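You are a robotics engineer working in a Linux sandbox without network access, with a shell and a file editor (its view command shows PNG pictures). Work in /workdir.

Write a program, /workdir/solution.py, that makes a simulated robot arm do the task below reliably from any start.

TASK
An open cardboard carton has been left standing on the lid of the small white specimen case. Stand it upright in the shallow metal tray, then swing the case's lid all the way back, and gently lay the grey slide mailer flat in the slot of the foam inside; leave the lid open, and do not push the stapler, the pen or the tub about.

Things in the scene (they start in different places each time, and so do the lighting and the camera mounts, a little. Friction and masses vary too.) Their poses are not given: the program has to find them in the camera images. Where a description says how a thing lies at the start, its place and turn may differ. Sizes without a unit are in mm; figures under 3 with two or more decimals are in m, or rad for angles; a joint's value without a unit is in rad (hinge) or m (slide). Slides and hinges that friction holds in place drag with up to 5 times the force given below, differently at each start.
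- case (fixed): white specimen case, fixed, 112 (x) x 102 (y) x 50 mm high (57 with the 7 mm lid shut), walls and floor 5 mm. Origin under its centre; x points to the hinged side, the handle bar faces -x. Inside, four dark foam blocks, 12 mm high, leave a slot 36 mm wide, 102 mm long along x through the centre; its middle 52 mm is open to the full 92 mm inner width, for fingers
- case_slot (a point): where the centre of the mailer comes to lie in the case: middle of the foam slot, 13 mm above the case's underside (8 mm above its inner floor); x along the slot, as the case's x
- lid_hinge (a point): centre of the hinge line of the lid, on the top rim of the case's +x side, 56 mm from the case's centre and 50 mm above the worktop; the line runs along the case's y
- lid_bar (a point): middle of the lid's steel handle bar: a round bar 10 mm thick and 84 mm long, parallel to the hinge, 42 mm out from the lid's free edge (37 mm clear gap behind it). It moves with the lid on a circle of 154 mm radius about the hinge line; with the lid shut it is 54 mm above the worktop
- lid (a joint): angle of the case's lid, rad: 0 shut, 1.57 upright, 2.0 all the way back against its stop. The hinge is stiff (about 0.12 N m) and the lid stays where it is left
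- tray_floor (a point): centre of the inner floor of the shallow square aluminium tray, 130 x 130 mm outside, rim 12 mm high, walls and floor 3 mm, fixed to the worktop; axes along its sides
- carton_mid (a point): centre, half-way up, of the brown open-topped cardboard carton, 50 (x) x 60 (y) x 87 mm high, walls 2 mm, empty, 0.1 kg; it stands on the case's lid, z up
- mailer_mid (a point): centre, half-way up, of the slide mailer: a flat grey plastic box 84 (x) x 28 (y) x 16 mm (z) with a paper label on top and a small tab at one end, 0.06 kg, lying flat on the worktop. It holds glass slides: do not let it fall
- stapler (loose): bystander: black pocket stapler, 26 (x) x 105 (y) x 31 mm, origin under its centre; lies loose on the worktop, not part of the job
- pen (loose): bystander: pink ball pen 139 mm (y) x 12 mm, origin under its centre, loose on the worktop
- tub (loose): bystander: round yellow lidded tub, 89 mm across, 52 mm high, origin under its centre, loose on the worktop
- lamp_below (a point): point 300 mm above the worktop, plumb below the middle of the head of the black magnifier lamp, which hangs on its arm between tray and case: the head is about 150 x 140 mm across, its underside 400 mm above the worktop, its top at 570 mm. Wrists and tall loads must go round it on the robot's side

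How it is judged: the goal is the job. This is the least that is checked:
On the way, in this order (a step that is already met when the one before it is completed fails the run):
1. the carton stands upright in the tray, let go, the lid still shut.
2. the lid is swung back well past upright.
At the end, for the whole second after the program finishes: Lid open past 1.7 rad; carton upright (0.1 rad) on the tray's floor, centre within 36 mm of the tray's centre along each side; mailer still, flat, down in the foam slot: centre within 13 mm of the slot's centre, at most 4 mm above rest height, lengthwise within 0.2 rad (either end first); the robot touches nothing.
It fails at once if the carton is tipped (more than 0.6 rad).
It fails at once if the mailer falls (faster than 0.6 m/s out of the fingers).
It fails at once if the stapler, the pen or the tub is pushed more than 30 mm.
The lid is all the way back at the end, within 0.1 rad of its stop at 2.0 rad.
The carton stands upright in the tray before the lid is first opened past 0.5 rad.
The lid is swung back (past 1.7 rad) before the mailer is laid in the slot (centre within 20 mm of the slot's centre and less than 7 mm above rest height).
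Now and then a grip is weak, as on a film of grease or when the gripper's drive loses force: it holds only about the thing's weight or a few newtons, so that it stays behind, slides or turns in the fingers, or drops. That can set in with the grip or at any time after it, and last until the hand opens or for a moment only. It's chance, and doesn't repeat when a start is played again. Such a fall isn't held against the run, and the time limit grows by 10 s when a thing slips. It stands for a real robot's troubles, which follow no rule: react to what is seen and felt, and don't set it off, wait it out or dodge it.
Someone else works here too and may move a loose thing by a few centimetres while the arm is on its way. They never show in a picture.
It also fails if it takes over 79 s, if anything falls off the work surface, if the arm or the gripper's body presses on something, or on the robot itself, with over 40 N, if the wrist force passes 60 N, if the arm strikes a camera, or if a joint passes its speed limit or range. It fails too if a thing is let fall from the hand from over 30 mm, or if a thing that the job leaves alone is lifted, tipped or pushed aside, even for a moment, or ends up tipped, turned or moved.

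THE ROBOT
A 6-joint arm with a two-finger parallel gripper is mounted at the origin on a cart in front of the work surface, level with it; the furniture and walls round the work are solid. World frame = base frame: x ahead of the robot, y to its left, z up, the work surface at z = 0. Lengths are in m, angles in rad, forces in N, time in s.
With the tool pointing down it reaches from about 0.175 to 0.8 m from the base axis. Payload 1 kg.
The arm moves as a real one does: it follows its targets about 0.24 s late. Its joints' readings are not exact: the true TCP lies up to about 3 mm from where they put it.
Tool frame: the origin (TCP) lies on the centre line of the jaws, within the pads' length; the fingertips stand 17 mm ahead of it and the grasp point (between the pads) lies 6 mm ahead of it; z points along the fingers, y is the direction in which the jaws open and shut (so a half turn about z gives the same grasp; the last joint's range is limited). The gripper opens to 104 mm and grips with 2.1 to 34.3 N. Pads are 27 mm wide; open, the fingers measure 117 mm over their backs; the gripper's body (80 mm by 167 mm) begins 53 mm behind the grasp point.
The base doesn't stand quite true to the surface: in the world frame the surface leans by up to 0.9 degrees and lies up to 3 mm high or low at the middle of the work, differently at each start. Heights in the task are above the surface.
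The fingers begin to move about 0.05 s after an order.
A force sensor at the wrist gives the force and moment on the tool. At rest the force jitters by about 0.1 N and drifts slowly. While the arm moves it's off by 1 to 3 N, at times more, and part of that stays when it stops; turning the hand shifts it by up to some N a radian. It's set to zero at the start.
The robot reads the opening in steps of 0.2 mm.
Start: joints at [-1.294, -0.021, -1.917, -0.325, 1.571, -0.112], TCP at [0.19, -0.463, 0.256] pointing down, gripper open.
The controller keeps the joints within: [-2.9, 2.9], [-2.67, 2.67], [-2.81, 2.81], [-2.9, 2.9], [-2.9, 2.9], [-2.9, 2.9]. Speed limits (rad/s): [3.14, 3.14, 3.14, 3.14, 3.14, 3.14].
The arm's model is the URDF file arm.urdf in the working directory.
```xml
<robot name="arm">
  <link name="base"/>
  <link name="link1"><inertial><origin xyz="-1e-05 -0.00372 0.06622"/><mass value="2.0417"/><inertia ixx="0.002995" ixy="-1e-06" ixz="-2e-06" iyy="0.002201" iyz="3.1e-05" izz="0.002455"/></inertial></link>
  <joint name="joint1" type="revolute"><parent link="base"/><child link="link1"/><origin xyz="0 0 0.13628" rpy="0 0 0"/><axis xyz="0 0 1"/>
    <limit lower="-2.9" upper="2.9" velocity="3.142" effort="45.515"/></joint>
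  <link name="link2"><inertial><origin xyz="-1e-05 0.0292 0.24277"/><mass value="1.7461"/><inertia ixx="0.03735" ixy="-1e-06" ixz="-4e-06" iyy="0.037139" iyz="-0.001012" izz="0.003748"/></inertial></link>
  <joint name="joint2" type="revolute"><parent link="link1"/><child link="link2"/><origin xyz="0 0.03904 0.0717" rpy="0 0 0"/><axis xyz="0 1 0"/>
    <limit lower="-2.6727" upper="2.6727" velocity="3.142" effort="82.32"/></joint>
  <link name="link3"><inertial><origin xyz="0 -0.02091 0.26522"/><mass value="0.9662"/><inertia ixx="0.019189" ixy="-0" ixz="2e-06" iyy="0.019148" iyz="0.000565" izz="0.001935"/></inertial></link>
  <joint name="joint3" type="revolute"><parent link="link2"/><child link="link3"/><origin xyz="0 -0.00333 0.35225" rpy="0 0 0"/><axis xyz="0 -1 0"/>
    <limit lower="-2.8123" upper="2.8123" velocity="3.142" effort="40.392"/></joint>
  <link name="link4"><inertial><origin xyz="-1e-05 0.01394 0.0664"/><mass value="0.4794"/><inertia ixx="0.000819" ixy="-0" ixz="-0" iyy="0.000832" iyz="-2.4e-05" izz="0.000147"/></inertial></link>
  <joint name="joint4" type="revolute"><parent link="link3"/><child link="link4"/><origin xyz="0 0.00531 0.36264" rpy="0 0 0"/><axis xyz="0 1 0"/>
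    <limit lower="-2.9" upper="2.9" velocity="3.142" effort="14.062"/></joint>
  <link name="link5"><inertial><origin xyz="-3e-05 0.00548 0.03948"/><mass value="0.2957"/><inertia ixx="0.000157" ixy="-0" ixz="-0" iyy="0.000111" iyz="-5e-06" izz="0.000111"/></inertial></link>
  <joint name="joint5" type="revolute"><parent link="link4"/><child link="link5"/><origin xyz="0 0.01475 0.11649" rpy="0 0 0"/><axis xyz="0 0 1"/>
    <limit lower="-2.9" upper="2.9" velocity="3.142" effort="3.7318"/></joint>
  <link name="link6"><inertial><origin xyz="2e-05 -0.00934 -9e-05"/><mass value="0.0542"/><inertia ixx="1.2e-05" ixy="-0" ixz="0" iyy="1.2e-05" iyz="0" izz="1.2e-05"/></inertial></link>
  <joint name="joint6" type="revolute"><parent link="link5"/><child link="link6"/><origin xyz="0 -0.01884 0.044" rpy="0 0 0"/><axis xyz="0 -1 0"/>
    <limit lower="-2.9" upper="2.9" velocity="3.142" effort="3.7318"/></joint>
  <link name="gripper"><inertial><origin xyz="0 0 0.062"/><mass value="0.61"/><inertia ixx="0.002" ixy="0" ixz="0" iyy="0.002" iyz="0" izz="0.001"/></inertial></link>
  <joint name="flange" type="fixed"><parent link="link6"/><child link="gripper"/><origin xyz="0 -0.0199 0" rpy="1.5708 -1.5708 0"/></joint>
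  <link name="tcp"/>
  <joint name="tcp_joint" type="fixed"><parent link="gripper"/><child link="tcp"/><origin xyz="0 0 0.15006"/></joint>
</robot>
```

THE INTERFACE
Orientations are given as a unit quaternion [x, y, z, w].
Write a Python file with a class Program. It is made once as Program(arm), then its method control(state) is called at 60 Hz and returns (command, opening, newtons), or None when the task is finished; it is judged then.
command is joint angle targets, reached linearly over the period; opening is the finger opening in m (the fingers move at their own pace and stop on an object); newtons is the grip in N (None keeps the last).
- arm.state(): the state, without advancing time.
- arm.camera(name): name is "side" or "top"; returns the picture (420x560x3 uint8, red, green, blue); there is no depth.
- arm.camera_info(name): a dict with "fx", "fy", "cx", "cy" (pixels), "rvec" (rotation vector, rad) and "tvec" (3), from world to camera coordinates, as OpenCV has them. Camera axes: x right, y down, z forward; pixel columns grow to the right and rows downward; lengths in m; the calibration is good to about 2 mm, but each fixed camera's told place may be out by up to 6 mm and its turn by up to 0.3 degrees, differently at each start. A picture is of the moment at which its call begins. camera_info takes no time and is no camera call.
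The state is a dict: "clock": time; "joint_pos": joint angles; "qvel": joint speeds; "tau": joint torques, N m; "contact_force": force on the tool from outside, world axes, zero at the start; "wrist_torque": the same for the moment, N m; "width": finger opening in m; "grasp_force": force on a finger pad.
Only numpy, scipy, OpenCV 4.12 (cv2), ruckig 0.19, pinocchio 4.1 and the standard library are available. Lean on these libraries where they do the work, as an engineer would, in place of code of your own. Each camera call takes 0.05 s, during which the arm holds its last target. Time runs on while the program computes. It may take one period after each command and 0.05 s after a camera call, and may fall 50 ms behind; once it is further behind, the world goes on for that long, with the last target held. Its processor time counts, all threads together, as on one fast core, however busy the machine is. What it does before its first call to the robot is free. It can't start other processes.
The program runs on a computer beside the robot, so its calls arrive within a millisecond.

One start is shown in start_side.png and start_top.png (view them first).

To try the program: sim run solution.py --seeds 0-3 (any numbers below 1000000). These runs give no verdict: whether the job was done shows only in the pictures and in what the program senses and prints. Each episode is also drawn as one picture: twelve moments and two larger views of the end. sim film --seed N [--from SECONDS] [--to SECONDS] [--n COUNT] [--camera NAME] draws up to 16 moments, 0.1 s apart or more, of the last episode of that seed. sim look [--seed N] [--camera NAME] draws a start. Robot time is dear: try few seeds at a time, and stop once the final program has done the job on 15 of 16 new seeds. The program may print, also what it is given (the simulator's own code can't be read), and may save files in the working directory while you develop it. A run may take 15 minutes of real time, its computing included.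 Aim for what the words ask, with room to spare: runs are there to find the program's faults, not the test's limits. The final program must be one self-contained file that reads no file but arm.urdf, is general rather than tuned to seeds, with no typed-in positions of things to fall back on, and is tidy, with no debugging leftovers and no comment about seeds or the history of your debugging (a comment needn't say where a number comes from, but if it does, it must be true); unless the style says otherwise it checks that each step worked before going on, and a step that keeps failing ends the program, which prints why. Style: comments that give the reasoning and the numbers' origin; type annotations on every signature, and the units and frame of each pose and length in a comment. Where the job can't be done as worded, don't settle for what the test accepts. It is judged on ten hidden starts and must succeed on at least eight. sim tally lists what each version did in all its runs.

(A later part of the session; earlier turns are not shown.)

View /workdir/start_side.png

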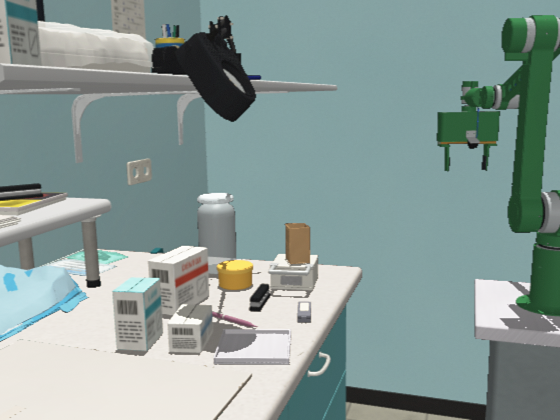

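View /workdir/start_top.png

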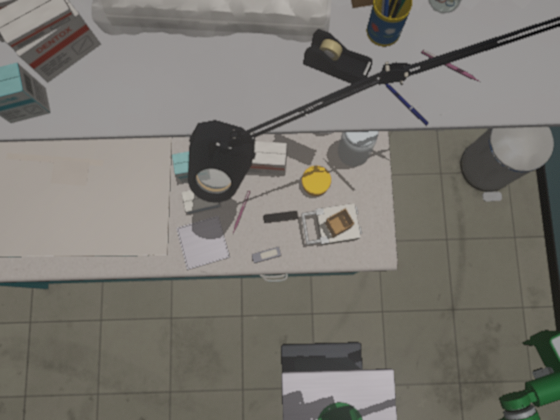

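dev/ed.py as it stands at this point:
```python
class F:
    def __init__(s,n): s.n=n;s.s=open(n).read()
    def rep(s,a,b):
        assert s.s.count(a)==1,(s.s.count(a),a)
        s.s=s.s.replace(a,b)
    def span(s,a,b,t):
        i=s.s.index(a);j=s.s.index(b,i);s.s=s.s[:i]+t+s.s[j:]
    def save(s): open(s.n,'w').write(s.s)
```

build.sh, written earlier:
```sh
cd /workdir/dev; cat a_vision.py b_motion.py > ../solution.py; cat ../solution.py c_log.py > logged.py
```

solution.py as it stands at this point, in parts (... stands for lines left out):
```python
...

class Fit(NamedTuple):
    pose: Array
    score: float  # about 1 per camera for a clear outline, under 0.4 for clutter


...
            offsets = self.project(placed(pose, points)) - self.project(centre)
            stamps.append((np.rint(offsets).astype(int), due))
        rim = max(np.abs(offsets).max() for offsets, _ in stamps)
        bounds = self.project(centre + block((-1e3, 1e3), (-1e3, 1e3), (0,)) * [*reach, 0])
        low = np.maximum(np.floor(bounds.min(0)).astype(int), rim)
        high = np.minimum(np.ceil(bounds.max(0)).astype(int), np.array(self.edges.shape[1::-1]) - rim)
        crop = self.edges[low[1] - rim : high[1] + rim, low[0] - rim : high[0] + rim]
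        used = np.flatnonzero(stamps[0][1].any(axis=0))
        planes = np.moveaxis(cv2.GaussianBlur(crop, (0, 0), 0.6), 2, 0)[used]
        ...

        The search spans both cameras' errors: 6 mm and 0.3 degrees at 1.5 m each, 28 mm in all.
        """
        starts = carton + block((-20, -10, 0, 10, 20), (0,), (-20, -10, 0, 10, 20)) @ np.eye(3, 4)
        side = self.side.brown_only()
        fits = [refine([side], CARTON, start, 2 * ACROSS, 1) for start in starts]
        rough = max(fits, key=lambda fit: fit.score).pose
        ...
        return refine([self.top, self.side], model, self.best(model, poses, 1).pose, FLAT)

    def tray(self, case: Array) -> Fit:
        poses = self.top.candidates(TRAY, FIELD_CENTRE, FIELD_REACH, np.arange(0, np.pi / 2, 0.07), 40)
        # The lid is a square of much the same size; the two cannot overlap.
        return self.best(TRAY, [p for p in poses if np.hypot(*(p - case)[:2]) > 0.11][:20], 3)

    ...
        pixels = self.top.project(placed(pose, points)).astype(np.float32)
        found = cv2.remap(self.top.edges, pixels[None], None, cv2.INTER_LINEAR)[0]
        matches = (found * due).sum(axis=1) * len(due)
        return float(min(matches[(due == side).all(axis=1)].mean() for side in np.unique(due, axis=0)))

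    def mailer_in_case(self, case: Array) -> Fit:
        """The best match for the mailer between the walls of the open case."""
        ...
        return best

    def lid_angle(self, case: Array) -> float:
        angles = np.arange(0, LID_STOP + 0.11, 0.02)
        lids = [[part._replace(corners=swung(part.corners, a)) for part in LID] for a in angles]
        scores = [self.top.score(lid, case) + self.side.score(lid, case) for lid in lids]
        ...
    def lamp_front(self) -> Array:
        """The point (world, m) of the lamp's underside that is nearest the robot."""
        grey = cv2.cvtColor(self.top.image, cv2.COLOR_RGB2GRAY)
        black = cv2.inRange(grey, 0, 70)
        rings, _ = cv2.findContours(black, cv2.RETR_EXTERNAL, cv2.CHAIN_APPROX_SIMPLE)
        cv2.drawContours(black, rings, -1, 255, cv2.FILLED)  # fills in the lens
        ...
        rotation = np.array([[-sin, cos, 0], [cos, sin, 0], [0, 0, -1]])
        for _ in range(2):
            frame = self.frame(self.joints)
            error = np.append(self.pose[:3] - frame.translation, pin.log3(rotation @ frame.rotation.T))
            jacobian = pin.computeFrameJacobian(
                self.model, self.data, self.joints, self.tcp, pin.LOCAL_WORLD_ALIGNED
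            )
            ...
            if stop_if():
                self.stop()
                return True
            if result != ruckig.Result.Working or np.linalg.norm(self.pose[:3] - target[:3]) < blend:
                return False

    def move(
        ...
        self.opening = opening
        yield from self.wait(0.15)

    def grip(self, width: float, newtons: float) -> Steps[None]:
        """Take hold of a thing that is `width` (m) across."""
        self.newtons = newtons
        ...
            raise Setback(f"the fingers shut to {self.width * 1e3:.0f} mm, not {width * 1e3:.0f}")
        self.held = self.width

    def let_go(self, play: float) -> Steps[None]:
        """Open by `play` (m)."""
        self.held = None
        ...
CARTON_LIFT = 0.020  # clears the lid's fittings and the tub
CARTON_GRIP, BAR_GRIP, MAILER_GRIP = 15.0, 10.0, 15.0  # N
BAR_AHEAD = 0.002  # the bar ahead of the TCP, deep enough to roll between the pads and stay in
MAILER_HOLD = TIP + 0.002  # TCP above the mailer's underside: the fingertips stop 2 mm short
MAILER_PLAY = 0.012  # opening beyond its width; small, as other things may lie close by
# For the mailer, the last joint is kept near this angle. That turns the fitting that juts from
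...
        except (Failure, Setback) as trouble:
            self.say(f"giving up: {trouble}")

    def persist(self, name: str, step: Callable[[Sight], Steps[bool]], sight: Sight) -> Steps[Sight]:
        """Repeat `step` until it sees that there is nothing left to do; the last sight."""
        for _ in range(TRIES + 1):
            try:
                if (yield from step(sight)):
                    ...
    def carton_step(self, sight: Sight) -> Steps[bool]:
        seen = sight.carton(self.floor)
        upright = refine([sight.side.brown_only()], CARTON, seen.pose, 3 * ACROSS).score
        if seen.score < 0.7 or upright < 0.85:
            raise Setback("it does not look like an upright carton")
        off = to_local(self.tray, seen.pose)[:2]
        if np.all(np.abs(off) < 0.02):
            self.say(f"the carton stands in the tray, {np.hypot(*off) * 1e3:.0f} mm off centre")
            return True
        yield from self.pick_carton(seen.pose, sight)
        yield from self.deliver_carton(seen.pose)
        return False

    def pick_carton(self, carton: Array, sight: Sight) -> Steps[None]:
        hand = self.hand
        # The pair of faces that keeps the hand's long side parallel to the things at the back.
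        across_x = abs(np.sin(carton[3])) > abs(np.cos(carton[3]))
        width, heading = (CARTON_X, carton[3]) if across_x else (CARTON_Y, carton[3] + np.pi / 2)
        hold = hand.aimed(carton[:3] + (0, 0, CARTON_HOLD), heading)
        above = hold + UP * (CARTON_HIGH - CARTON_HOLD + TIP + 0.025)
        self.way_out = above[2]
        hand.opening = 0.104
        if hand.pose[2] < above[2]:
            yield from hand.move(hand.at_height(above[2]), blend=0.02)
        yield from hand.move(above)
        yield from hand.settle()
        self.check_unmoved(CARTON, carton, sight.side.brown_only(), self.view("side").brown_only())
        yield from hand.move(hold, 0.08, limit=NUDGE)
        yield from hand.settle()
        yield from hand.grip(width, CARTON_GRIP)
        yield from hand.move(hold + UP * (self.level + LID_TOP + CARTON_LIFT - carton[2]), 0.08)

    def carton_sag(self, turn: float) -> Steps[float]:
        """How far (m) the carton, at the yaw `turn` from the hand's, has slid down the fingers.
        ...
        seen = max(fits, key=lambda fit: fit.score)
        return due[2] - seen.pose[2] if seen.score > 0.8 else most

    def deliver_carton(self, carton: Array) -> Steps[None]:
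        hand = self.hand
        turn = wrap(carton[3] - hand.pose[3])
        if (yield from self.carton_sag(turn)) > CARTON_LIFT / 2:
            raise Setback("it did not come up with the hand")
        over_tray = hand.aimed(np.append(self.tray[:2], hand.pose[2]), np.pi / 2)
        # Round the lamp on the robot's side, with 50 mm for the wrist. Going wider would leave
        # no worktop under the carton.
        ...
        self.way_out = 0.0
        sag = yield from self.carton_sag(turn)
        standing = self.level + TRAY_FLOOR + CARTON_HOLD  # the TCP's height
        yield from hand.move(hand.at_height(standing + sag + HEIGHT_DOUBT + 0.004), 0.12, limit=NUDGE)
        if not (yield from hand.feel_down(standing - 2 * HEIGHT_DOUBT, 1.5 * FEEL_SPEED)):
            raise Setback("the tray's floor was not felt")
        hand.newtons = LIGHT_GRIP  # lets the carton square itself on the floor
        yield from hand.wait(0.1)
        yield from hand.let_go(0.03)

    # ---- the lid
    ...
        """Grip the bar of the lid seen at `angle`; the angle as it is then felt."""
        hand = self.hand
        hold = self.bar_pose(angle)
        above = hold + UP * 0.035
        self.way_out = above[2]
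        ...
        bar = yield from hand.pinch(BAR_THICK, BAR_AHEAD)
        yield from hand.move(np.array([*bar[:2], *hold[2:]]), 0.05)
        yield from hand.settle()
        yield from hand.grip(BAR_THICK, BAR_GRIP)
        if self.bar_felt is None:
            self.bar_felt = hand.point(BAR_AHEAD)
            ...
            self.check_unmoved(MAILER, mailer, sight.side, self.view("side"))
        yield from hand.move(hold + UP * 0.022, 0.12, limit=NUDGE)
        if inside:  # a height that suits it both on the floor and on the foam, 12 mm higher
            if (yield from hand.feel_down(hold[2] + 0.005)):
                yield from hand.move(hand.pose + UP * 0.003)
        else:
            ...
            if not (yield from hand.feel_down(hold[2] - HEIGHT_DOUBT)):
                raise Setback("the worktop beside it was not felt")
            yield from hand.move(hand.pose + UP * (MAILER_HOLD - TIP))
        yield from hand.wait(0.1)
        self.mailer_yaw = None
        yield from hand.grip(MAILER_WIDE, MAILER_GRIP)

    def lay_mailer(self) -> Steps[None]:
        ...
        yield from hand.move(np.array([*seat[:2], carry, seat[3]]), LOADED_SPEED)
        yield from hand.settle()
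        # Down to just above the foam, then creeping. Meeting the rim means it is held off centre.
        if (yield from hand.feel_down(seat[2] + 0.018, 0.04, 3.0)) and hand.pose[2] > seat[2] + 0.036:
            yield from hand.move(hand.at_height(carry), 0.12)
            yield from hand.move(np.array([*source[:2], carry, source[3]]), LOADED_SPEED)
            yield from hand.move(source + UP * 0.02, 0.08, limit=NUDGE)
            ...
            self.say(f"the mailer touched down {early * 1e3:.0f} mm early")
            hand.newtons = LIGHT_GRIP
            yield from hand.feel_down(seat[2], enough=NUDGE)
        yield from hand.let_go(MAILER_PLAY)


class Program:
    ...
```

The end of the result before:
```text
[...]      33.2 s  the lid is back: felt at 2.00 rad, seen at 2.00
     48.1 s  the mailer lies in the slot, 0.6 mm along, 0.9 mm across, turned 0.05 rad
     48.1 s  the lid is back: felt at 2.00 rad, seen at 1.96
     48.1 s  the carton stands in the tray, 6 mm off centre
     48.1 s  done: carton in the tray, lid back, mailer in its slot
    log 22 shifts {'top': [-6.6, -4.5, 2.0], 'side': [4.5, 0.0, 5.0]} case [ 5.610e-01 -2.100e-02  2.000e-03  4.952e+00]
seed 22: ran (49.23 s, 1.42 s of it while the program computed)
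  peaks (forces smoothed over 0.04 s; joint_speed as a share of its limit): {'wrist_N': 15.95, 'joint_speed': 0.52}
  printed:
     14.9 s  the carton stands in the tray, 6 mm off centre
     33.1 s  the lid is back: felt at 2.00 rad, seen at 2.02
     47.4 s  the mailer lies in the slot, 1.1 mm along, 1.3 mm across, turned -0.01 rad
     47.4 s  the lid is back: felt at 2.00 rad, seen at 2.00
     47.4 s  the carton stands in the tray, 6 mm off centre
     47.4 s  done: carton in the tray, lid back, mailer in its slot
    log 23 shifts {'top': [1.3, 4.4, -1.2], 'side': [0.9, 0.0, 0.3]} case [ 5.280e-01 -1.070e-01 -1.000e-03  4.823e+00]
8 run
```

```bash
cd /workdir/dev; python3 pl.py 17 14 48; cat > t4.py <<'E'
from u import *;from a_vision import *;from t1 import draw
L=[]
for k in [2,4,7,10]+list(range(15,24)):
  log,pics,j=pickle.load(open(f'logs/{k}.pkl','rb'));P=[(a,b) for a,b in zip(pics,pics[1:]) if a[1]=='top']
  S=lambda ab:Sight(*[View(p[1],p[2],p[3],j['shifts'][p[1]]) for p in ab])
  s=S([p for p in P if p[0][0]>29][0]);o=s.mailer_on_worktop(j['case'],j['tray']);e=S(P[-1]);i=e.mailer_in_case(j['case'])
  c=e.carton(lambda p:j['level']+.003)
  print(k,'out %.2f emptyin %.2f | in %.2f falseout %.2f | foam %.2f carton %.2f up %.2f'%(o.score,s.mailer_in_case(j['case']).score,i.score,e.mailer_on_worktop(j['case'],j['tray']).score,s.top.score(FOAM,j['case']),c.score,refine([e.side.brown_only()],CARTON,c.pose,3*ACROSS).score))
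  if k in(2,4,7,10,15,17,18,20):
    u0=(s.top.project(o.pose[:3])-40).astype(int);z=6;im=cv2.resize(s.top.image[u0[1]:u0[1]+80,u0[0]:u0[0]+80,::-1],None,fx=z,fy=z,interpolation=cv2.INTER_CUBIC)
    draw(im,s.top,[Part(block((-13.5,13.5),y,(30,))) for y in((20,27),(-27,-20))],o.pose,(0,0,255),u0,z);L.append(im)
cv2.imwrite('T.png',grid(L,4))
E
python3 t4.py
```

View /workdir/dev/T.png

View /workdir/dev/P.png

```text
2 out 0.93 emptyin 0.00 | in 0.87 falseout 0.33 | foam 1.19 carton 1.16 up 1.43
4 out 0.92 emptyin 0.00 | in 0.94 falseout 0.34 | foam 1.13 carton 1.17 up 1.45
7 out 0.88 emptyin 0.00 | in 0.87 falseout 0.34 | foam 1.16 carton 1.17 up 1.54
10 out 0.63 emptyin 0.00 | in 0.80 falseout 0.32 | foam 1.19 carton 1.18 up 1.35
15 out 0.95 emptyin 0.00 | in 0.78 falseout 0.39 | foam 1.23 carton 1.32 up 1.18
16 out 0.89 emptyin 0.00 | in 1.02 falseout 0.24 | foam 1.31 carton 1.24 up 1.57
17 out 1.04 emptyin 0.00 | in 0.80 falseout 0.37 | foam 1.14 carton 1.09 up 1.58
18 out 0.88 emptyin 0.00 | in 0.95 falseout 0.33 | foam 1.14 carton 1.21 up 1.32
19 out 0.90 emptyin 0.00 | in 0.87 falseout 0.34 | foam 1.28 carton 1.21 up 1.41
20 out 0.94 emptyin 0.36 | in 0.94 falseout 0.35 | foam 1.24 carton 0.86 up 1.35
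21 out 0.80 emptyin 0.00 | in 0.97 falseout 0.43 | foam 1.19 carton 1.25 up 1.49
22 out 0.96 emptyin 0.00 | in 0.93 falseout 0.32 | foam 1.25 carton 1.16 up 1.44
23 out 1.11 emptyin 0.00 | in 0.94 falseout 0.38 | foam 1.10 carton 1.23 up 1.37
```

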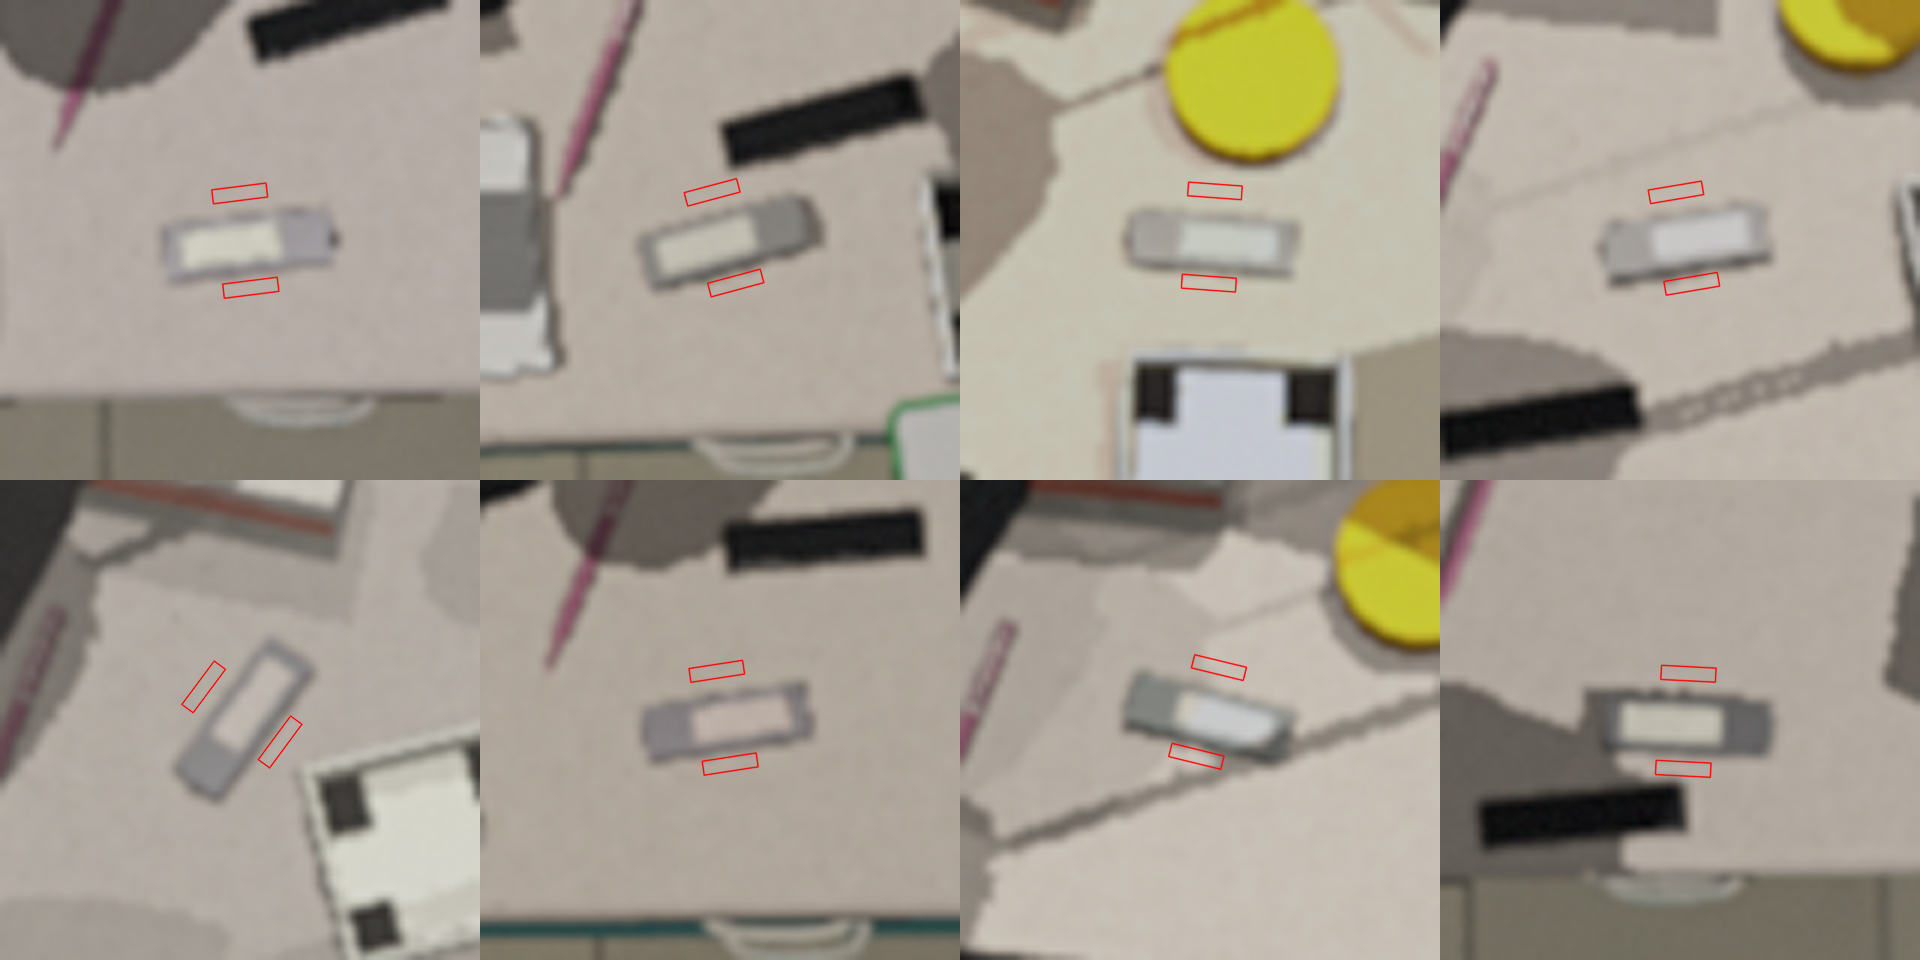

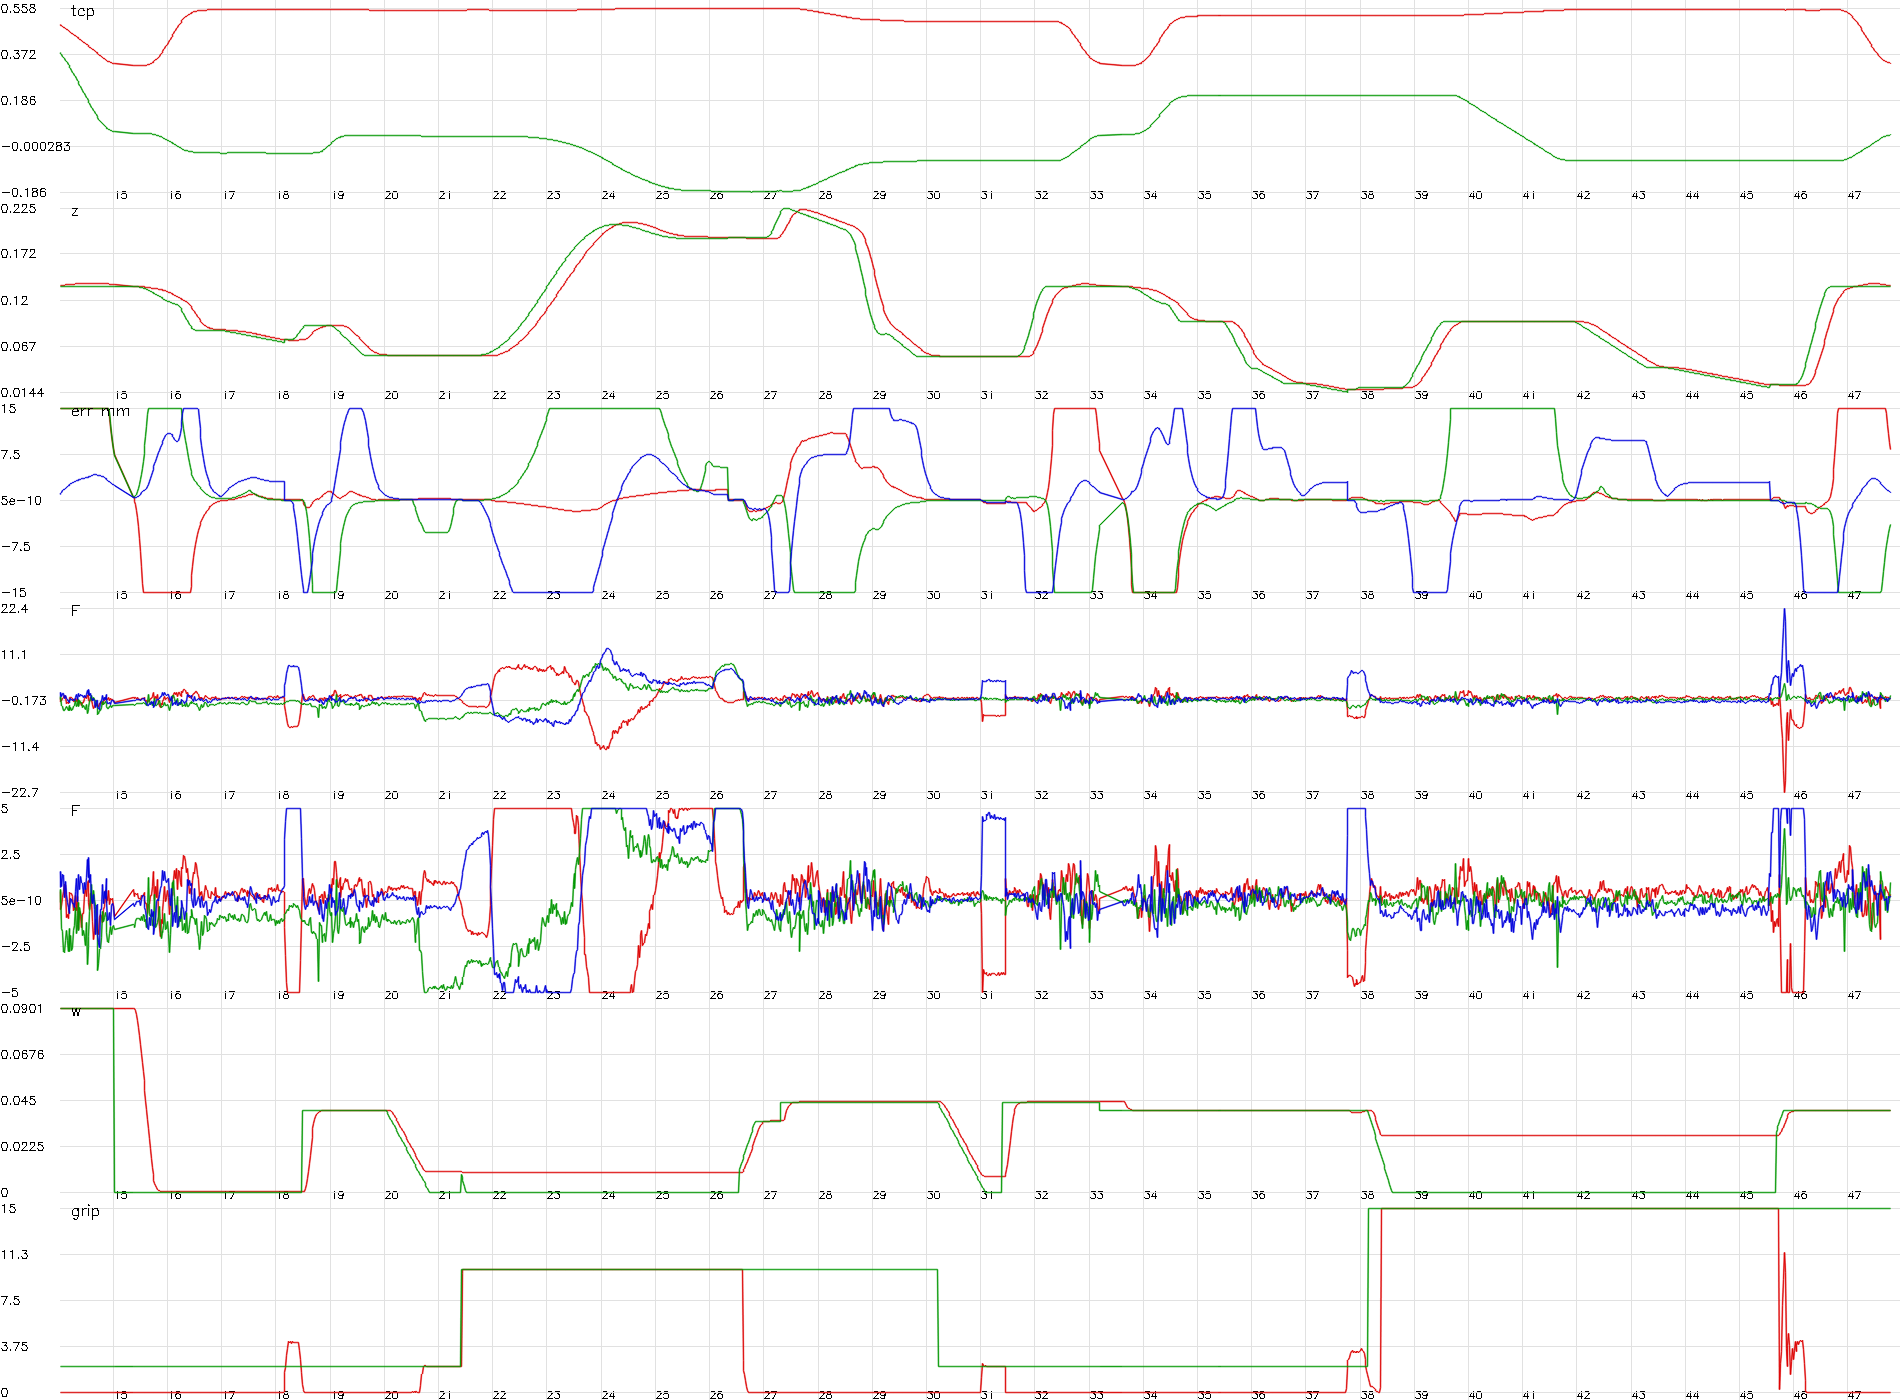

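```bash
cd /workdir/dev; python3 - <<'E'
from u import *;from a_vision import *
log,pics=pickle.load(open('exp1.pkl','rb'));d=load(0);v=View('side',pics[0]['side'],d['side_info'],np.array([0,0,.008]))
im=pics[0]['side'].astype(int);g=(im[...,1]>1.4*im[...,0])&(im[...,1]>1.25*im[...,2]);rows=np.nonzero(g[:, 385:402].any(1))[0];print(rows.min())
for h in(-.017,.2,.22,.23,.24,.25):print(h,v.project(np.array([.33,-.03,.25+h])))
print(np.nonzero(g[:230,360:425].any(1))[0].max())
from ed import F
f=F('a_vision.py')
f.rep("black = cv2.inRange(grey, 0, 70)","black = cv2.inRange(grey, 0, int(np.percentile(grey, 0.5)) + 30)  # haze lifts the blacks")
f.rep('''        high = np.minimum(np.ceil(bounds.max(0)).astype(int), np.array(self.edges.shape[1::-1]) - rim)
''','''        size = np.array(self.edges.shape[1::-1])
        high = np.minimum(np.ceil(bounds.max(0)).astype(int), size - rim)
''')
f.rep('''        bounds = self.project(centre + block((-1e3, 1e3), (-1e3, 1e3), (0,)) * [*reach, 0])
''','''        corners = np.array(list(itertools.product((-1, 1), (-1, 1), (0,)))) * [*reach, 0]
        bounds = self.project(centre + corners)
''')
f.rep('''        starts = carton + block((-20, -10, 0, 10, 20), (0,), (-20, -10, 0, 10, 20)) @ np.eye(3, 4)
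''','''        shifts = np.linspace(-0.02, 0.02, 5)
        starts = [carton + (x, 0, z, 0) for x in shifts for z in shifts]
''')
f.rep('''        poses = self.top.candidates(TRAY, FIELD_CENTRE, FIELD_REACH, np.arange(0, np.pi / 2, 0.07), 40)
''','''        """The tray, somewhere clear of the case at the pose `case`."""
        yaws = np.arange(0, np.pi / 2, 0.07)
        poses = self.top.candidates(TRAY, FIELD_CENTRE, FIELD_REACH, yaws, 40)
''')
f.rep('''        return float(min(matches[(due == side).all(axis=1)].mean() for side in np.unique(due, axis=0)))
''','''        sides = np.unique(due, axis=0)
        return float(min(matches[(due == side).all(axis=1)].mean() for side in sides))
''')
f.rep('''        angles = np.arange(0, LID_STOP''','''        """The angle (rad) of the lid of the case at the pose `case`."""
        angles = np.arange(0, LID_STOP''')
f.rep("score: float  # about 1 per camera for a clear outline, under 0.4 for clutter","score: float  # near 1 for a clear outline in one picture, near 0 for none")
f.save()
f=F('b_motion.py')
f.span("    def grip(self","    def let_go",'''    def grip(self, newtons: float, *widths: float) -> Steps[float]:
        """Take hold of a thing that should be one of `widths` (m) across; which it is."""
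        self.newtons = newtons
        yield from self.fingers(0.0, 0.09)
        for width in widths:
            if -0.0013 < self.width - width < 0.003:  # the stapler is 2 mm less than the mailer
                self.held = self.width
                return width
        raise Setback(f"the fingers shut to {self.width * 1e3:.0f} mm, which is not its width")

''')
f.rep("hand.grip(BAR_THICK, BAR_GRIP)","hand.grip(BAR_GRIP, BAR_THICK)")
f.rep("hand.grip(MAILER_WIDE, MAILER_GRIP)","hand.grip(MAILER_GRIP, MAILER_WIDE)")
f.rep('''        yield from self.pick_carton(seen.pose, sight)
        yield from self.deliver_carton(seen.pose)
''','''        turn = yield from self.pick_carton(seen.pose, sight)
        yield from self.deliver_carton(turn)
''')
f.span("    def pick_carton","        above = hold",'''    def pick_carton(self, carton: Array, sight: Sight) -> Steps[float]:
        """Lift the carton from the pose `carton`; its yaw (rad) from the hand's."""
        hand = self.hand
        # Of its two pairs of faces, the one that keeps the hand's long side nearer the world's y
        # axis, and so away from the tall things at the back of the worktop.
        heading = np.pi / 2 + wrap(carton[3], np.pi / 2)
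        hold = hand.aimed(carton[:3] + (0, 0, CARTON_HOLD), heading)
''')
f.rep('''        self.check_unmoved(CARTON, carton, sight.side.brown_only(), self.view("side").brown_only())
''','''        now = self.view("side")
        self.check_unmoved(CARTON, carton, sight.side.brown_only(), now.brown_only())
''')
f.rep('''        yield from hand.grip(width, CARTON_GRIP)
        yield from hand.move(hold + UP * (self.level + LID_TOP + CARTON_LIFT - carton[2]), 0.08)
''','''        width = yield from hand.grip(CARTON_GRIP, CARTON_X, CARTON_Y)
        turn = 0.0 if width == CARTON_X else np.pi / 2
        yield from hand.move(hand.at_height(self.level + LID_TOP + CARTON_LIFT + CARTON_HOLD), 0.08)
        if (yield from self.carton_sag(turn)) > CARTON_LIFT / 2:
            raise Setback("it did not come up with the hand")
        return turn
''')
f.span("    def deliver_carton","        over_tray =",'''    def deliver_carton(self, turn: float) -> Steps[None]:
        """Carry the carton, held at the yaw `turn` from the hand's, and stand it in the tray."""
        hand = self.hand
''')
f.rep('''        yield from hand.move(hand.at_height(standing + sag + HEIGHT_DOUBT + 0.004), 0.12, limit=NUDGE)
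''','''        close = hand.at_height(standing + sag + HEIGHT_DOUBT + 0.004)
        yield from hand.move(close, 0.12, limit=NUDGE)
''')
f.rep("seen.score < 0.7 or","seen.score < 0.55 or")
f.rep("TIP + 0.002  # TCP above the mailer's underside: the fingertips stop 2 mm short","TIP + 0.003  # TCP above the mailer's underside: the fingertips stop 3 mm short")
f.rep('''        yield from hand.wait(0.1)
        self.mailer_yaw''','''        yield from hand.settle()
        self.mailer_yaw''')
f.rep("hand.feel_down(hold[2] + 0.005)","hand.feel_down(hold[2] + 0.004)")
f.rep('''        yield from hand.let_go(MAILER_PLAY)
''','''        # The arm is sprung against the floor by about 1 mm. Without this relief the fingertips
        # would snap down onto the floor as they open.
        yield from hand.move(hand.pose + UP * 0.001)
        yield from hand.wait(0.25)
        yield from hand.let_go(MAILER_PLAY)
''')
f.rep('''        if (yield from hand.feel_down(seat[2] + 0.018, 0.04, 3.0)) and hand.pose[2] > seat[2] + 0.036:
''','''        met = yield from hand.feel_down(seat[2] + 0.018, 0.04, 1.5 * TOUCH)
        if met and hand.pose[2] > seat[2] + 0.036:
''')
f.rep('''            error = np.append(self.pose[:3] - frame.translation, pin.log3(rotation @ frame.rotation.T))
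''','''            twist = pin.log3(rotation @ frame.rotation.T)
            error = np.append(self.pose[:3] - frame.translation, twist)
''')
f.rep('''            if result != ruckig.Result.Working or np.linalg.norm(self.pose[:3] - target[:3]) < blend:
''','''            left = np.linalg.norm(self.pose[:3] - target[:3])
            if result != ruckig.Result.Working or left < blend:
''')
f.rep('''    def persist(self, name: str, step: Callable[[Sight], Steps[bool]], sight: Sight) -> Steps[Sight]:''','''    def persist(
        self, name: str, step: Callable[[Sight], Steps[bool]], sight: Sight
    ) -> Steps[Sight]:''')
f.save()
E
sh build.sh; python3 t1.py | grep -o '\[0\.[0-9 ]* 0\.[0-9 ]*\] *$' | tr '\n' ' '; awk 'length>100{print FILENAME":"FNR}' ../solution.py; sed -n '/the hand$/,$p' ../solution.py | sed -n '/^TRIES/,$p'
```

```text
84
-0.017 [390.2753 195.7061]
0.2 [392.3173  99.805 ]
0.22 [392.5116  90.6792]
0.23 [392.6092  86.0976]
0.24 [392.707   81.5033]
0.25 [392.8051  76.8964]
196
TRIES = 4  # for each step
# Heights of the TCP above the worktop, m. At TRAVEL the fingertips clear the carton in the tray
# by 28 mm and the wrist, which reaches about 225 mm above the TCP, stays below the lamp.
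TRAVEL = 0.135
MAILER_CARRY = 0.095  # the mailer clears the case's rim and the tub by over 20 mm
LOOKOUT = 0.33  # m from the base axis: there the hand hides nothing on the worktop
HEIGHT_DOUBT = 0.011  # m: the worktop's level and lean, and the arm's own error

CARTON_HOLD = 0.064  # TCP above the carton's foot: it hangs upright, 24 mm below the hand's body
CARTON_LIFT = 0.020  # clears the lid's fittings and the tub
CARTON_GRIP, BAR_GRIP, MAILER_GRIP = 15.0, 10.0, 15.0  # N
BAR_AHEAD = 0.002  # the bar ahead of the TCP, deep enough to roll between the pads and stay in
MAILER_HOLD = TIP + 0.003  # TCP above the mailer's underside: the fingertips stop 3 mm short
MAILER_PLAY = 0.012  # opening beyond its width; small, as other things may lie close by
# For the mailer, the last joint is kept near this angle. That turns the fitting that juts from
# one side of the hand away from the open lid, and leaves room for a quarter turn either way.
MAILER_TWIST = 1.1


class Job:
    """The task, step by step. Each step starts with a look, and is done when a look says so."""

    def __init__(self, arm: Any, hand: Hand) -> None:
        self.arm, self.hand, self.say = arm, hand, hand.say
        self.shifts = {"top": np.zeros(3), "side": np.zeros(3)}  # camera corrections, world, m
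        self.case = np.zeros(4)  # pose
        self.tray = np.zeros(4)  # pose
        self.lamp = np.zeros(3)  # its point nearest the robot, world, m
        self.bar_felt: Array | None = None  # a point on the shut lid's bar, world, m
        self.wall_felt: Array | None = None  # a point in the near side wall, world, m
        self.lid_felt = 0.0  # the angle at which the hand last let go of the lid, rad
        self.mailer_yaw: float | None = None  # as first seen, until the hand has moved it, rad
        self.seated = False  # the mailer was just felt to reach the slot's floor
        self.doubted = np.full(4, np.inf)  # the last pose that check_unmoved took for stale
        self.way_out = 0.0  # world height of the TCP that clears what the fingers are round, m

    @property
    def level(self) -> float:
        """World height of the worktop at the case, m."""
        return float(self.case[2])

    def run(self) -> Steps[None]:
        try:
            sight = self.survey()
            sight = yield from self.persist("carton", self.carton_step, sight)
            sight = yield from self.persist("lid", self.lid_step, sight)
            self.calibrate(sight)
            sight = yield from self.persist("mailer", self.mailer_step, sight)
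            # The later steps might have upset the earlier ones.
            sight = yield from self.persist("lid", self.lid_step, sight)
            yield from self.persist("carton", self.carton_step, sight)
            self.say("done: carton in the tray, lid back, mailer in its slot")
        except (Failure, Setback) as trouble:
            self.say(f"giving up: {trouble}")

    def persist(
        self, name: str, step: Callable[[Sight], Steps[bool]], sight: Sight
    ) -> Steps[Sight]:
        """Repeat `step` until it sees that there is nothing left to do; the last sight."""
        for _ in range(TRIES + 1):
            try:
                if (yield from step(sight)):
                    return sight
            except Setback as trouble:
                self.say(f"{name}: {trouble}")
                yield from self.get_free()
            yield from self.stand_back()
            sight = self.look()
        raise Failure(f"the {name} step keeps failing")

    # ---- looking

    def view(self, name: str) -> View:
        return View(name, self.arm.camera(name), self.arm.camera_info(name), self.shifts[name])

    def look(self) -> Sight:
        return Sight(self.view("top"), self.view("side"))

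    def survey(self) -> Sight:
        """Bring the cameras into agreement on the carton and find the fixed things."""
        sight = self.look()
        carton = sight.carton(lambda _: LID_TOP).pose
        error = sight.side_error(carton)
        # Neither camera is the better, so they meet half-way. Only the side camera has a say
        # on heights, and the worktop's own level is known better than that.
        meeting = error * (0.5, 0, 0)
        self.shifts["top"] += meeting
        self.shifts["side"] += meeting - error
        case = sight.shut_case(carton[:3] * (1, 1, 0) + meeting, 0.045)
        tray = sight.tray(case.pose)
        if min(case.score, tray.score) < 0.8:
            raise Failure("the case or the tray is not to be seen")
        self.case, self.tray, self.lamp = case.pose, tray.pose, sight.lamp_front()
        self.mailer_yaw = sight.mailer_on_worktop(self.case, self.tray).pose[3]
        return sight

    def correct(self, miss: Array) -> None:
        """A touch has found the case `miss` (world, m) from where the top camera put it; the
        same goes for all else that camera sees."""
        self.case[:3] += miss
        self.tray[:3] += miss
        self.shifts["top"] += miss

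    def calibrate(self, sight: Sight) -> None:
        """Pin the open case to the two touches, and the top camera to the case."""
        seen = refine([sight.top], FOAM, self.case, 3 * FLAT * (1, 1, 0, 0.4), 5)
        if seen.score < 0.6:
            raise Failure("the foam is not to be seen in the open case")
        bar, wall = to_local(seen.pose, self.bar_felt), to_local(seen.pose, self.wall_felt)
        miss = (bar[0] - BAR[0], wall[1] - np.copysign(WALL_Y, wall[1]), 0.0)
        self.case = seen.pose
        self.correct(to_world(self.case, miss) - self.case[:3])
        beside = refine([sight.side], CASE_BODY, self.case, 3 * ACROSS, 4).pose
        self.shifts["side"] += (self.case - beside)[:3]

    def floor(self, point: Array) -> float:
        """World height of what the carton would stand on at a world `point`."""
        if np.all(np.abs(to_local(self.case, point)[:2]) < 0.06):
            return self.level + LID_TOP
        return self.level + TRAY_FLOOR * np.all(np.abs(to_local(self.tray, point)[:2]) < 0.062)

    def check_unmoved(self, model: list[Part], pose: Array, then: View, now: View) -> None:
        """From overhead the hand hides a thing from the top camera; two side pictures can still
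        tell whether someone has moved it. The hand's shadow may spoil the match too, so a pose
        that a second look has borne out is not doubted again."""
        if np.linalg.norm((pose - self.doubted)[:2]) < 0.004:
            return
        before = refine([then], model, pose, 1.5 * ACROSS)
        if before.score > 0.55 and now.score(model, before.pose) < 0.55 * before.score:
            self.doubted = pose
            raise Setback("it is no longer where it was seen")

    # ---- getting about

    def get_free(self) -> Steps[None]:
        """After a setback: put down what is in the hand, where it is, and open the fingers."""
        hand = self.hand
        try:
            if hand.held is not None and hand.held > 2 * BAR_THICK:
                yield from hand.feel_down(self.level + TIP - HEIGHT_DOUBT, 2 * FEEL_SPEED)
        except Setback as trouble:
            self.say(str(trouble))
        if hand.opening < hand.width or hand.width < BAR_THICK:
            yield from hand.let_go(0.018)

    def stand_back(self) -> Steps[None]:
        """Rise clear and withdraw towards the base, out of the cameras' way."""
        hand = self.hand
        height, self.way_out = max(self.level + TRAVEL, self.way_out, hand.pose[2]), 0.0
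        yield from hand.glide(hand.at_height(height), 0.25, lambda: False, 0.004)
        # It waits facing the stretch between case and tray, where most of the work is.
        facing = 0.7 * self.case[:2] + 0.3 * self.tray[:2]
        lookout = np.array([*(LOOKOUT * facing / np.linalg.norm(facing)), height, hand.pose[3]])
        yield from hand.move(lookout)
        yield from hand.wait(0.15)

    # ---- the carton

    def carton_step(self, sight: Sight) -> Steps[bool]:
        seen = sight.carton(self.floor)
        upright = refine([sight.side.brown_only()], CARTON, seen.pose, 3 * ACROSS).score
        if seen.score < 0.55 or upright < 0.85:
            raise Setback("it does not look like an upright carton")
        off = to_local(self.tray, seen.pose)[:2]
        if np.all(np.abs(off) < 0.02):
            self.say(f"the carton stands in the tray, {np.hypot(*off) * 1e3:.0f} mm off centre")
            return True
        turn = yield from self.pick_carton(seen.pose, sight)
        yield from self.deliver_carton(turn)
        return False

    def pick_carton(self, carton: Array, sight: Sight) -> Steps[float]:
        """Lift the carton from the pose `carton`; its yaw (rad) from the hand's."""
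        hand = self.hand
        # Of its two pairs of faces, the one that keeps the hand's long side nearer the world's y
        # axis, and so away from the tall things at the back of the worktop.
        heading = np.pi / 2 + wrap(carton[3], np.pi / 2)
        hold = hand.aimed(carton[:3] + (0, 0, CARTON_HOLD), heading)
        above = hold + UP * (CARTON_HIGH - CARTON_HOLD + TIP + 0.025)
        self.way_out = above[2]
        hand.opening = 0.104
        if hand.pose[2] < above[2]:
            yield from hand.move(hand.at_height(above[2]), blend=0.02)
        yield from hand.move(above)
        yield from hand.settle()
        now = self.view("side")
        self.check_unmoved(CARTON, carton, sight.side.brown_only(), now.brown_only())
        yield from hand.move(hold, 0.08, limit=NUDGE)
        yield from hand.settle()
        width = yield from hand.grip(CARTON_GRIP, CARTON_X, CARTON_Y)
        turn = 0.0 if width == CARTON_X else np.pi / 2
        yield from hand.move(hand.at_height(self.level + LID_TOP + CARTON_LIFT + CARTON_HOLD), 0.08)
        if (yield from self.carton_sag(turn)) > CARTON_LIFT / 2:
            raise Setback("it did not come up with the hand")
        return turn

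    def carton_sag(self, turn: float) -> Steps[float]:
        """How far (m) the carton, at the yaw `turn` from the hand's, has slid down the fingers.
        One that hangs askew counts as having slid as far as it can."""
        yield from self.hand.settle()
        side = self.view("side").brown_only()
        due = self.hand.pose + (0, 0, -CARTON_HOLD, turn)
        most = CARTON_HIGH - CARTON_HOLD + TIP
        starts = [due - UP * sag for sag in np.arange(-0.004, most, 0.012)]
        fits = [refine([side], CARTON, start, ACROSS * (5, 0, 3, 0)) for start in starts]
        seen = max(fits, key=lambda fit: fit.score)
        return due[2] - seen.pose[2] if seen.score > 0.8 else most

    def deliver_carton(self, turn: float) -> Steps[None]:
        """Carry the carton, held at the yaw `turn` from the hand's, and stand it in the tray."""
        hand = self.hand
        over_tray = hand.aimed(np.append(self.tray[:2], hand.pose[2]), np.pi / 2)
        # Round the lamp on the robot's side, with 50 mm for the wrist. Going wider would leave
        # no worktop under the carton.
        corner = np.array([self.lamp[0] - 0.05, self.lamp[1] - 0.08, *over_tray[2:]])
        if hand.pose[1] < corner[1] and max(hand.pose[0], over_tray[0]) > corner[0]:
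            yield from hand.move(corner, LOADED_SPEED, 0.05)
        yield from hand.move(over_tray, LOADED_SPEED)
        self.way_out = 0.0
        sag = yield from self.carton_sag(turn)
        standing = self.level + TRAY_FLOOR + CARTON_HOLD  # the TCP's height
        close = hand.at_height(standing + sag + HEIGHT_DOUBT + 0.004)
        yield from hand.move(close, 0.12, limit=NUDGE)
        if not (yield from hand.feel_down(standing - 2 * HEIGHT_DOUBT, 1.5 * FEEL_SPEED)):
            raise Setback("the tray's floor was not felt")
        hand.newtons = LIGHT_GRIP  # lets the carton square itself on the floor
        yield from hand.wait(0.1)
        yield from hand.let_go(0.03)

    # ---- the lid

    def lid_step(self, sight: Sight) -> Steps[bool]:
        angle = sight.lid_angle(self.case) if self.bar_felt is not None else 0.0
        # The hand knows the angle to 0.02 rad, the cameras only well enough to confirm it.
        back = self.lid_felt > LID_STOP - 0.05 and angle > LID_STOP - 0.15
        if back and self.wall_felt is not None:
            self.say(f"the lid is back: felt at {self.lid_felt:.2f} rad, seen at {angle:.2f}")
            return True
        if not back:
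            if self.bar_felt is None:
                self.case = sight.shut_case(self.case[:3], 0.012).pose  # now clear of the carton
                yield from self.feel_lid()
            angle = yield from self.take_bar(min(angle, LID_STOP))
            yield from self.swing_lid(angle)
        if self.wall_felt is None:
            yield from self.feel_wall()
        return False

    def feel_lid(self) -> Steps[None]:
        """Touch the shut lid for the worktop's level."""
        hand = self.hand
        hand.opening = 0.0
        touch = hand.aimed(to_world(self.case, (-0.025, 0, LID_TOP + TIP)), self.case[3])
        yield from hand.move(touch + UP * 0.04, blend=0.02)
        yield from hand.move(touch + UP * HEIGHT_DOUBT, 0.12, limit=NUDGE)
        if not (yield from hand.feel_down(touch[2] - 1.5 * HEIGHT_DOUBT)):
            raise Setback("the lid was not felt")
        rise = (hand.pose - touch)[:3] * (0, 0, 1)
        self.correct(rise)
        self.shifts["side"] += rise

    def bar_angle(self) -> float:
        """The lid's angle, going by where the bar is held."""
        arm = to_local(self.case, self.hand.point(BAR_AHEAD)) - HINGE
        shut = BAR - HINGE
        return float(np.arctan2(arm[2], -arm[0]) - np.arctan2(shut[2], -shut[0]))

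    def bar_pose(self, angle: float) -> Array:
        """The hand's pose for holding the bar with the lid at `angle`."""
        bar = to_world(self.case, swung(BAR, angle))
        return self.hand.aimed(bar + (0, 0, BAR_AHEAD), self.case[3])

    def take_bar(self, angle: float) -> Steps[float]:
        """Grip the bar of the lid seen at `angle`; the angle as it is then felt."""
        hand = self.hand
        hold = self.bar_pose(angle)
        above = hold + UP * 0.035
        self.way_out = above[2]
        yield from hand.move(hand.at_height(max(above[2], hand.pose[2])), blend=0.006)
        hand.opening = 0.040  # the inner finger goes down the middle of the 37 mm gap
        yield from hand.move(above, blend=0.003)
        yield from hand.move(hold, 0.06, limit=NUDGE)
        bar = yield from hand.pinch(BAR_THICK, BAR_AHEAD)
        yield from hand.move(np.array([*bar[:2], *hold[2:]]), 0.05)
        yield from hand.settle()
        yield from hand.grip(BAR_GRIP, BAR_THICK)
        if self.bar_felt is None:
            self.bar_felt = hand.point(BAR_AHEAD)
            miss = to_local(self.case, self.bar_felt)[0] - BAR[0]
            self.correct(to_world(self.case, (miss, 0, 0)) - self.case[:3])
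        return self.bar_angle()

    def swing_lid(self, start: float) -> Steps[None]:
        """Lead the bar along its circle. The hand stays upright and the round bar rolls between
        the pads, so the hand's body is clear of the lid at every angle."""
        hand = self.hand
        free = hand.force()
        offset = hand.pose - self.bar_pose(start)
        periods = round((0.8 + 1.5 * abs(LID_STOP - start)) / PERIOD)
        for share in (1 - np.cos(np.linspace(0, np.pi, periods))) / 2:
            angle = start + share * (LID_STOP - start)
            hand.pose = self.bar_pose(angle) + offset * (1 - share)
            self.way_out = hand.pose[2] + 0.045
            yield from hand.tick()
            if np.linalg.norm(hand.force(3) - free) > 35:
                hand.stop()
                raise Setback("the lid resists too much")
        # The hinge's drag bends the wrist back, so the bar trails: push on to the stop.
        onward = np.array([np.cos(self.case[3]), np.sin(self.case[3]), 0, 0])
        yield from hand.wait(0.3)
        trail = (hand.pose[:3] - hand.point()) @ onward[:3]
        yield from hand.move(hand.pose + onward * (1.2 * trail + 0.004), 0.04)
        yield from hand.wait(0.3)
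        self.lid_felt = self.bar_angle()
        hand.stop()
        yield from hand.wait(0.2)
        yield from hand.let_go(0.025)
        if self.lid_felt <= LID_STOP - 0.05:
            raise Setback(f"it stopped at {self.lid_felt:.2f} rad")

    def feel_wall(self) -> Steps[None]:
        """Pinch the open case's wall on the robot's side, for the case's place across the slot."""
        hand = self.hand
        side = np.sign(to_local(self.case, np.zeros(3))[1])
        ahead = TIP - 0.006  # the fingertips go 12 mm down the wall: above a stapler beside it
        wall = to_world(self.case, (0, side * WALL_Y, WALL_TOP - 0.006))
        astride = hand.aimed(wall + (0, 0, ahead), self.case[3] + np.pi / 2, MAILER_TWIST)
        clear = max(hand.pose[2], self.bar_pose(LID_STOP)[2] + 0.035)
        yield from hand.move(hand.at_height(clear), blend=0.008)
        hand.opening = 0.044
        yield from hand.move(np.array([*astride[:2], clear - 0.03, astride[3]]), blend=0.02)
        self.way_out = 0.0
        yield from hand.move(astride + UP * 0.025, 0.3, blend=0.004)
        yield from hand.move(astride, 0.05, limit=NUDGE)
        self.wall_felt = yield from hand.pinch(WALL_THICK, ahead)
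        hand.opening = 0.044
        yield from hand.wait(0.25)

    # ---- the mailer

    def mailer_step(self, sight: Sight) -> Steps[bool]:
        in_case = sight.mailer_in_case(self.case)
        outside = sight.mailer_on_worktop(self.case, self.tray, self.mailer_yaw)
        inside = in_case.score > outside.score
        seen = in_case if inside else outside
        if seen.score < 0.5:
            raise Setback("it is not to be seen lying flat")
        along, across, _ = to_local(self.case, seen.pose)
        askew = wrap(seen.pose[3] - self.case[3])
        # The slot leaves it 4 mm of play across. The camera is good to about 2 mm: it gets the
        # benefit of the doubt if the mailer was felt to reach the floor, and otherwise not.
        play = 0.007 if self.seated else 0.0035
        self.seated = False
        if inside and abs(across) + 0.035 * abs(askew) < play:
            self.say(
                f"the mailer lies in the slot, {along * 1e3:.1f} mm along, "
                f"{across * 1e3:.1f} mm across, turned {askew:.2f} rad"
            )
            return True
        yield from self.pick_mailer(seen.pose, inside, sight)
        yield from self.lay_mailer()
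        return False

    def pick_mailer(self, mailer: Array, inside: bool, sight: Sight) -> Steps[None]:
        hand = self.hand
        hold = hand.aimed(mailer[:3] + (0, 0, MAILER_HOLD), mailer[3] + np.pi / 2, MAILER_TWIST)
        above = np.array([*hold[:2], self.level + MAILER_CARRY, hold[3]])
        hand.opening = MAILER_WIDE + MAILER_PLAY
        yield from hand.move(above + UP * 0.02, blend=0.01)
        yield from hand.move(above)
        yield from hand.settle()
        if not inside:
            self.check_unmoved(MAILER, mailer, sight.side, self.view("side"))
        yield from hand.move(hold + UP * 0.022, 0.12, limit=NUDGE)
        if inside:  # a height that suits it both on the floor and on the foam, 12 mm higher
            if (yield from hand.feel_down(hold[2] + 0.004)):
                yield from hand.move(hand.pose + UP * 0.003)
        else:
            # The fingertips feel for the worktop, so that the mailer's height in them is known.
            yield from hand.move(hold + UP * 0.005, 0.035, limit=NUDGE / 1.5)
            if not (yield from hand.feel_down(hold[2] - HEIGHT_DOUBT)):
                raise Setback("the worktop beside it was not felt")
            yield from hand.move(hand.pose + UP * (MAILER_HOLD - TIP))
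        yield from hand.settle()
        self.mailer_yaw = None
        yield from hand.grip(MAILER_GRIP, MAILER_WIDE)

    def lay_mailer(self) -> Steps[None]:
        hand = self.hand
        source = hand.pose.copy()
        rest = to_world(self.case, (0, 0, CASE_FLOOR + MAILER_HOLD))
        seat = hand.aimed(rest, self.case[3] + np.pi / 2, MAILER_TWIST)
        carry = self.level + MAILER_CARRY
        yield from hand.move(hand.at_height(carry), 0.12, blend=0.008)
        yield from hand.move(np.array([*seat[:2], carry, seat[3]]), LOADED_SPEED)
        yield from hand.settle()
        # Down to just above the foam, then creeping. Meeting the rim means it is held off centre.
        met = yield from hand.feel_down(seat[2] + 0.018, 0.04, 1.5 * TOUCH)
        if met and hand.pose[2] > seat[2] + 0.036:
            yield from hand.move(hand.at_height(carry), 0.12)
            yield from hand.move(np.array([*source[:2], carry, source[3]]), LOADED_SPEED)
            yield from hand.move(source + UP * 0.02, 0.08, limit=NUDGE)
            raise Setback("it does not go into the case, and is put back")
        if not (yield from hand.feel_down(seat[2] - 0.006)):
            raise Setback("the case's floor was not felt")
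        early = hand.pose[2] - seat[2]
        self.seated = early < 0.004
        if not self.seated:
            # It has slid or turned in the fingers, or met the foam. Held lightly it can be
            # pressed flat, and the next look tells which it was.
            self.say(f"the mailer touched down {early * 1e3:.0f} mm early")
            hand.newtons = LIGHT_GRIP
            yield from hand.feel_down(seat[2], enough=NUDGE)
        # The arm is sprung against the floor by about 1 mm. Without this relief the fingertips
        # would snap down onto the floor as they open.
        yield from hand.move(hand.pose + UP * 0.001)
        yield from hand.wait(0.25)
        yield from hand.let_go(MAILER_PLAY)


class Program:
    """Runs the job one control period at a time."""

    def __init__(self, arm: Any) -> None:
        cv2.setNumThreads(1)  # all threads' time counts, so more of them gain nothing
        model = pin.buildModelFromUrdf("arm.urdf")
        self.hand = Hand(model, arm.state())
        self.steps = Job(arm, self.hand).run()

    def control(self, state: dict[str, Any]) -> tuple[Array, float, float] | None:
        self.hand.sense(state)
        try:
            next(self.steps)
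        except StopIteration:
            return None
        return self.hand.command()
Traceback (most recent call last):
  File "/workdir/dev/t1.py", line 17, in <module>
    tr=s.tray(cs.pose);tick();ma=s.mailer(cs.pose)[0];tick();la=s.lid_angle(cs.pose);tick();lf=s.lamp_front()
                                 ^^^^^^^^
AttributeError: 'Sight' object has no attribute 'mailer'
```

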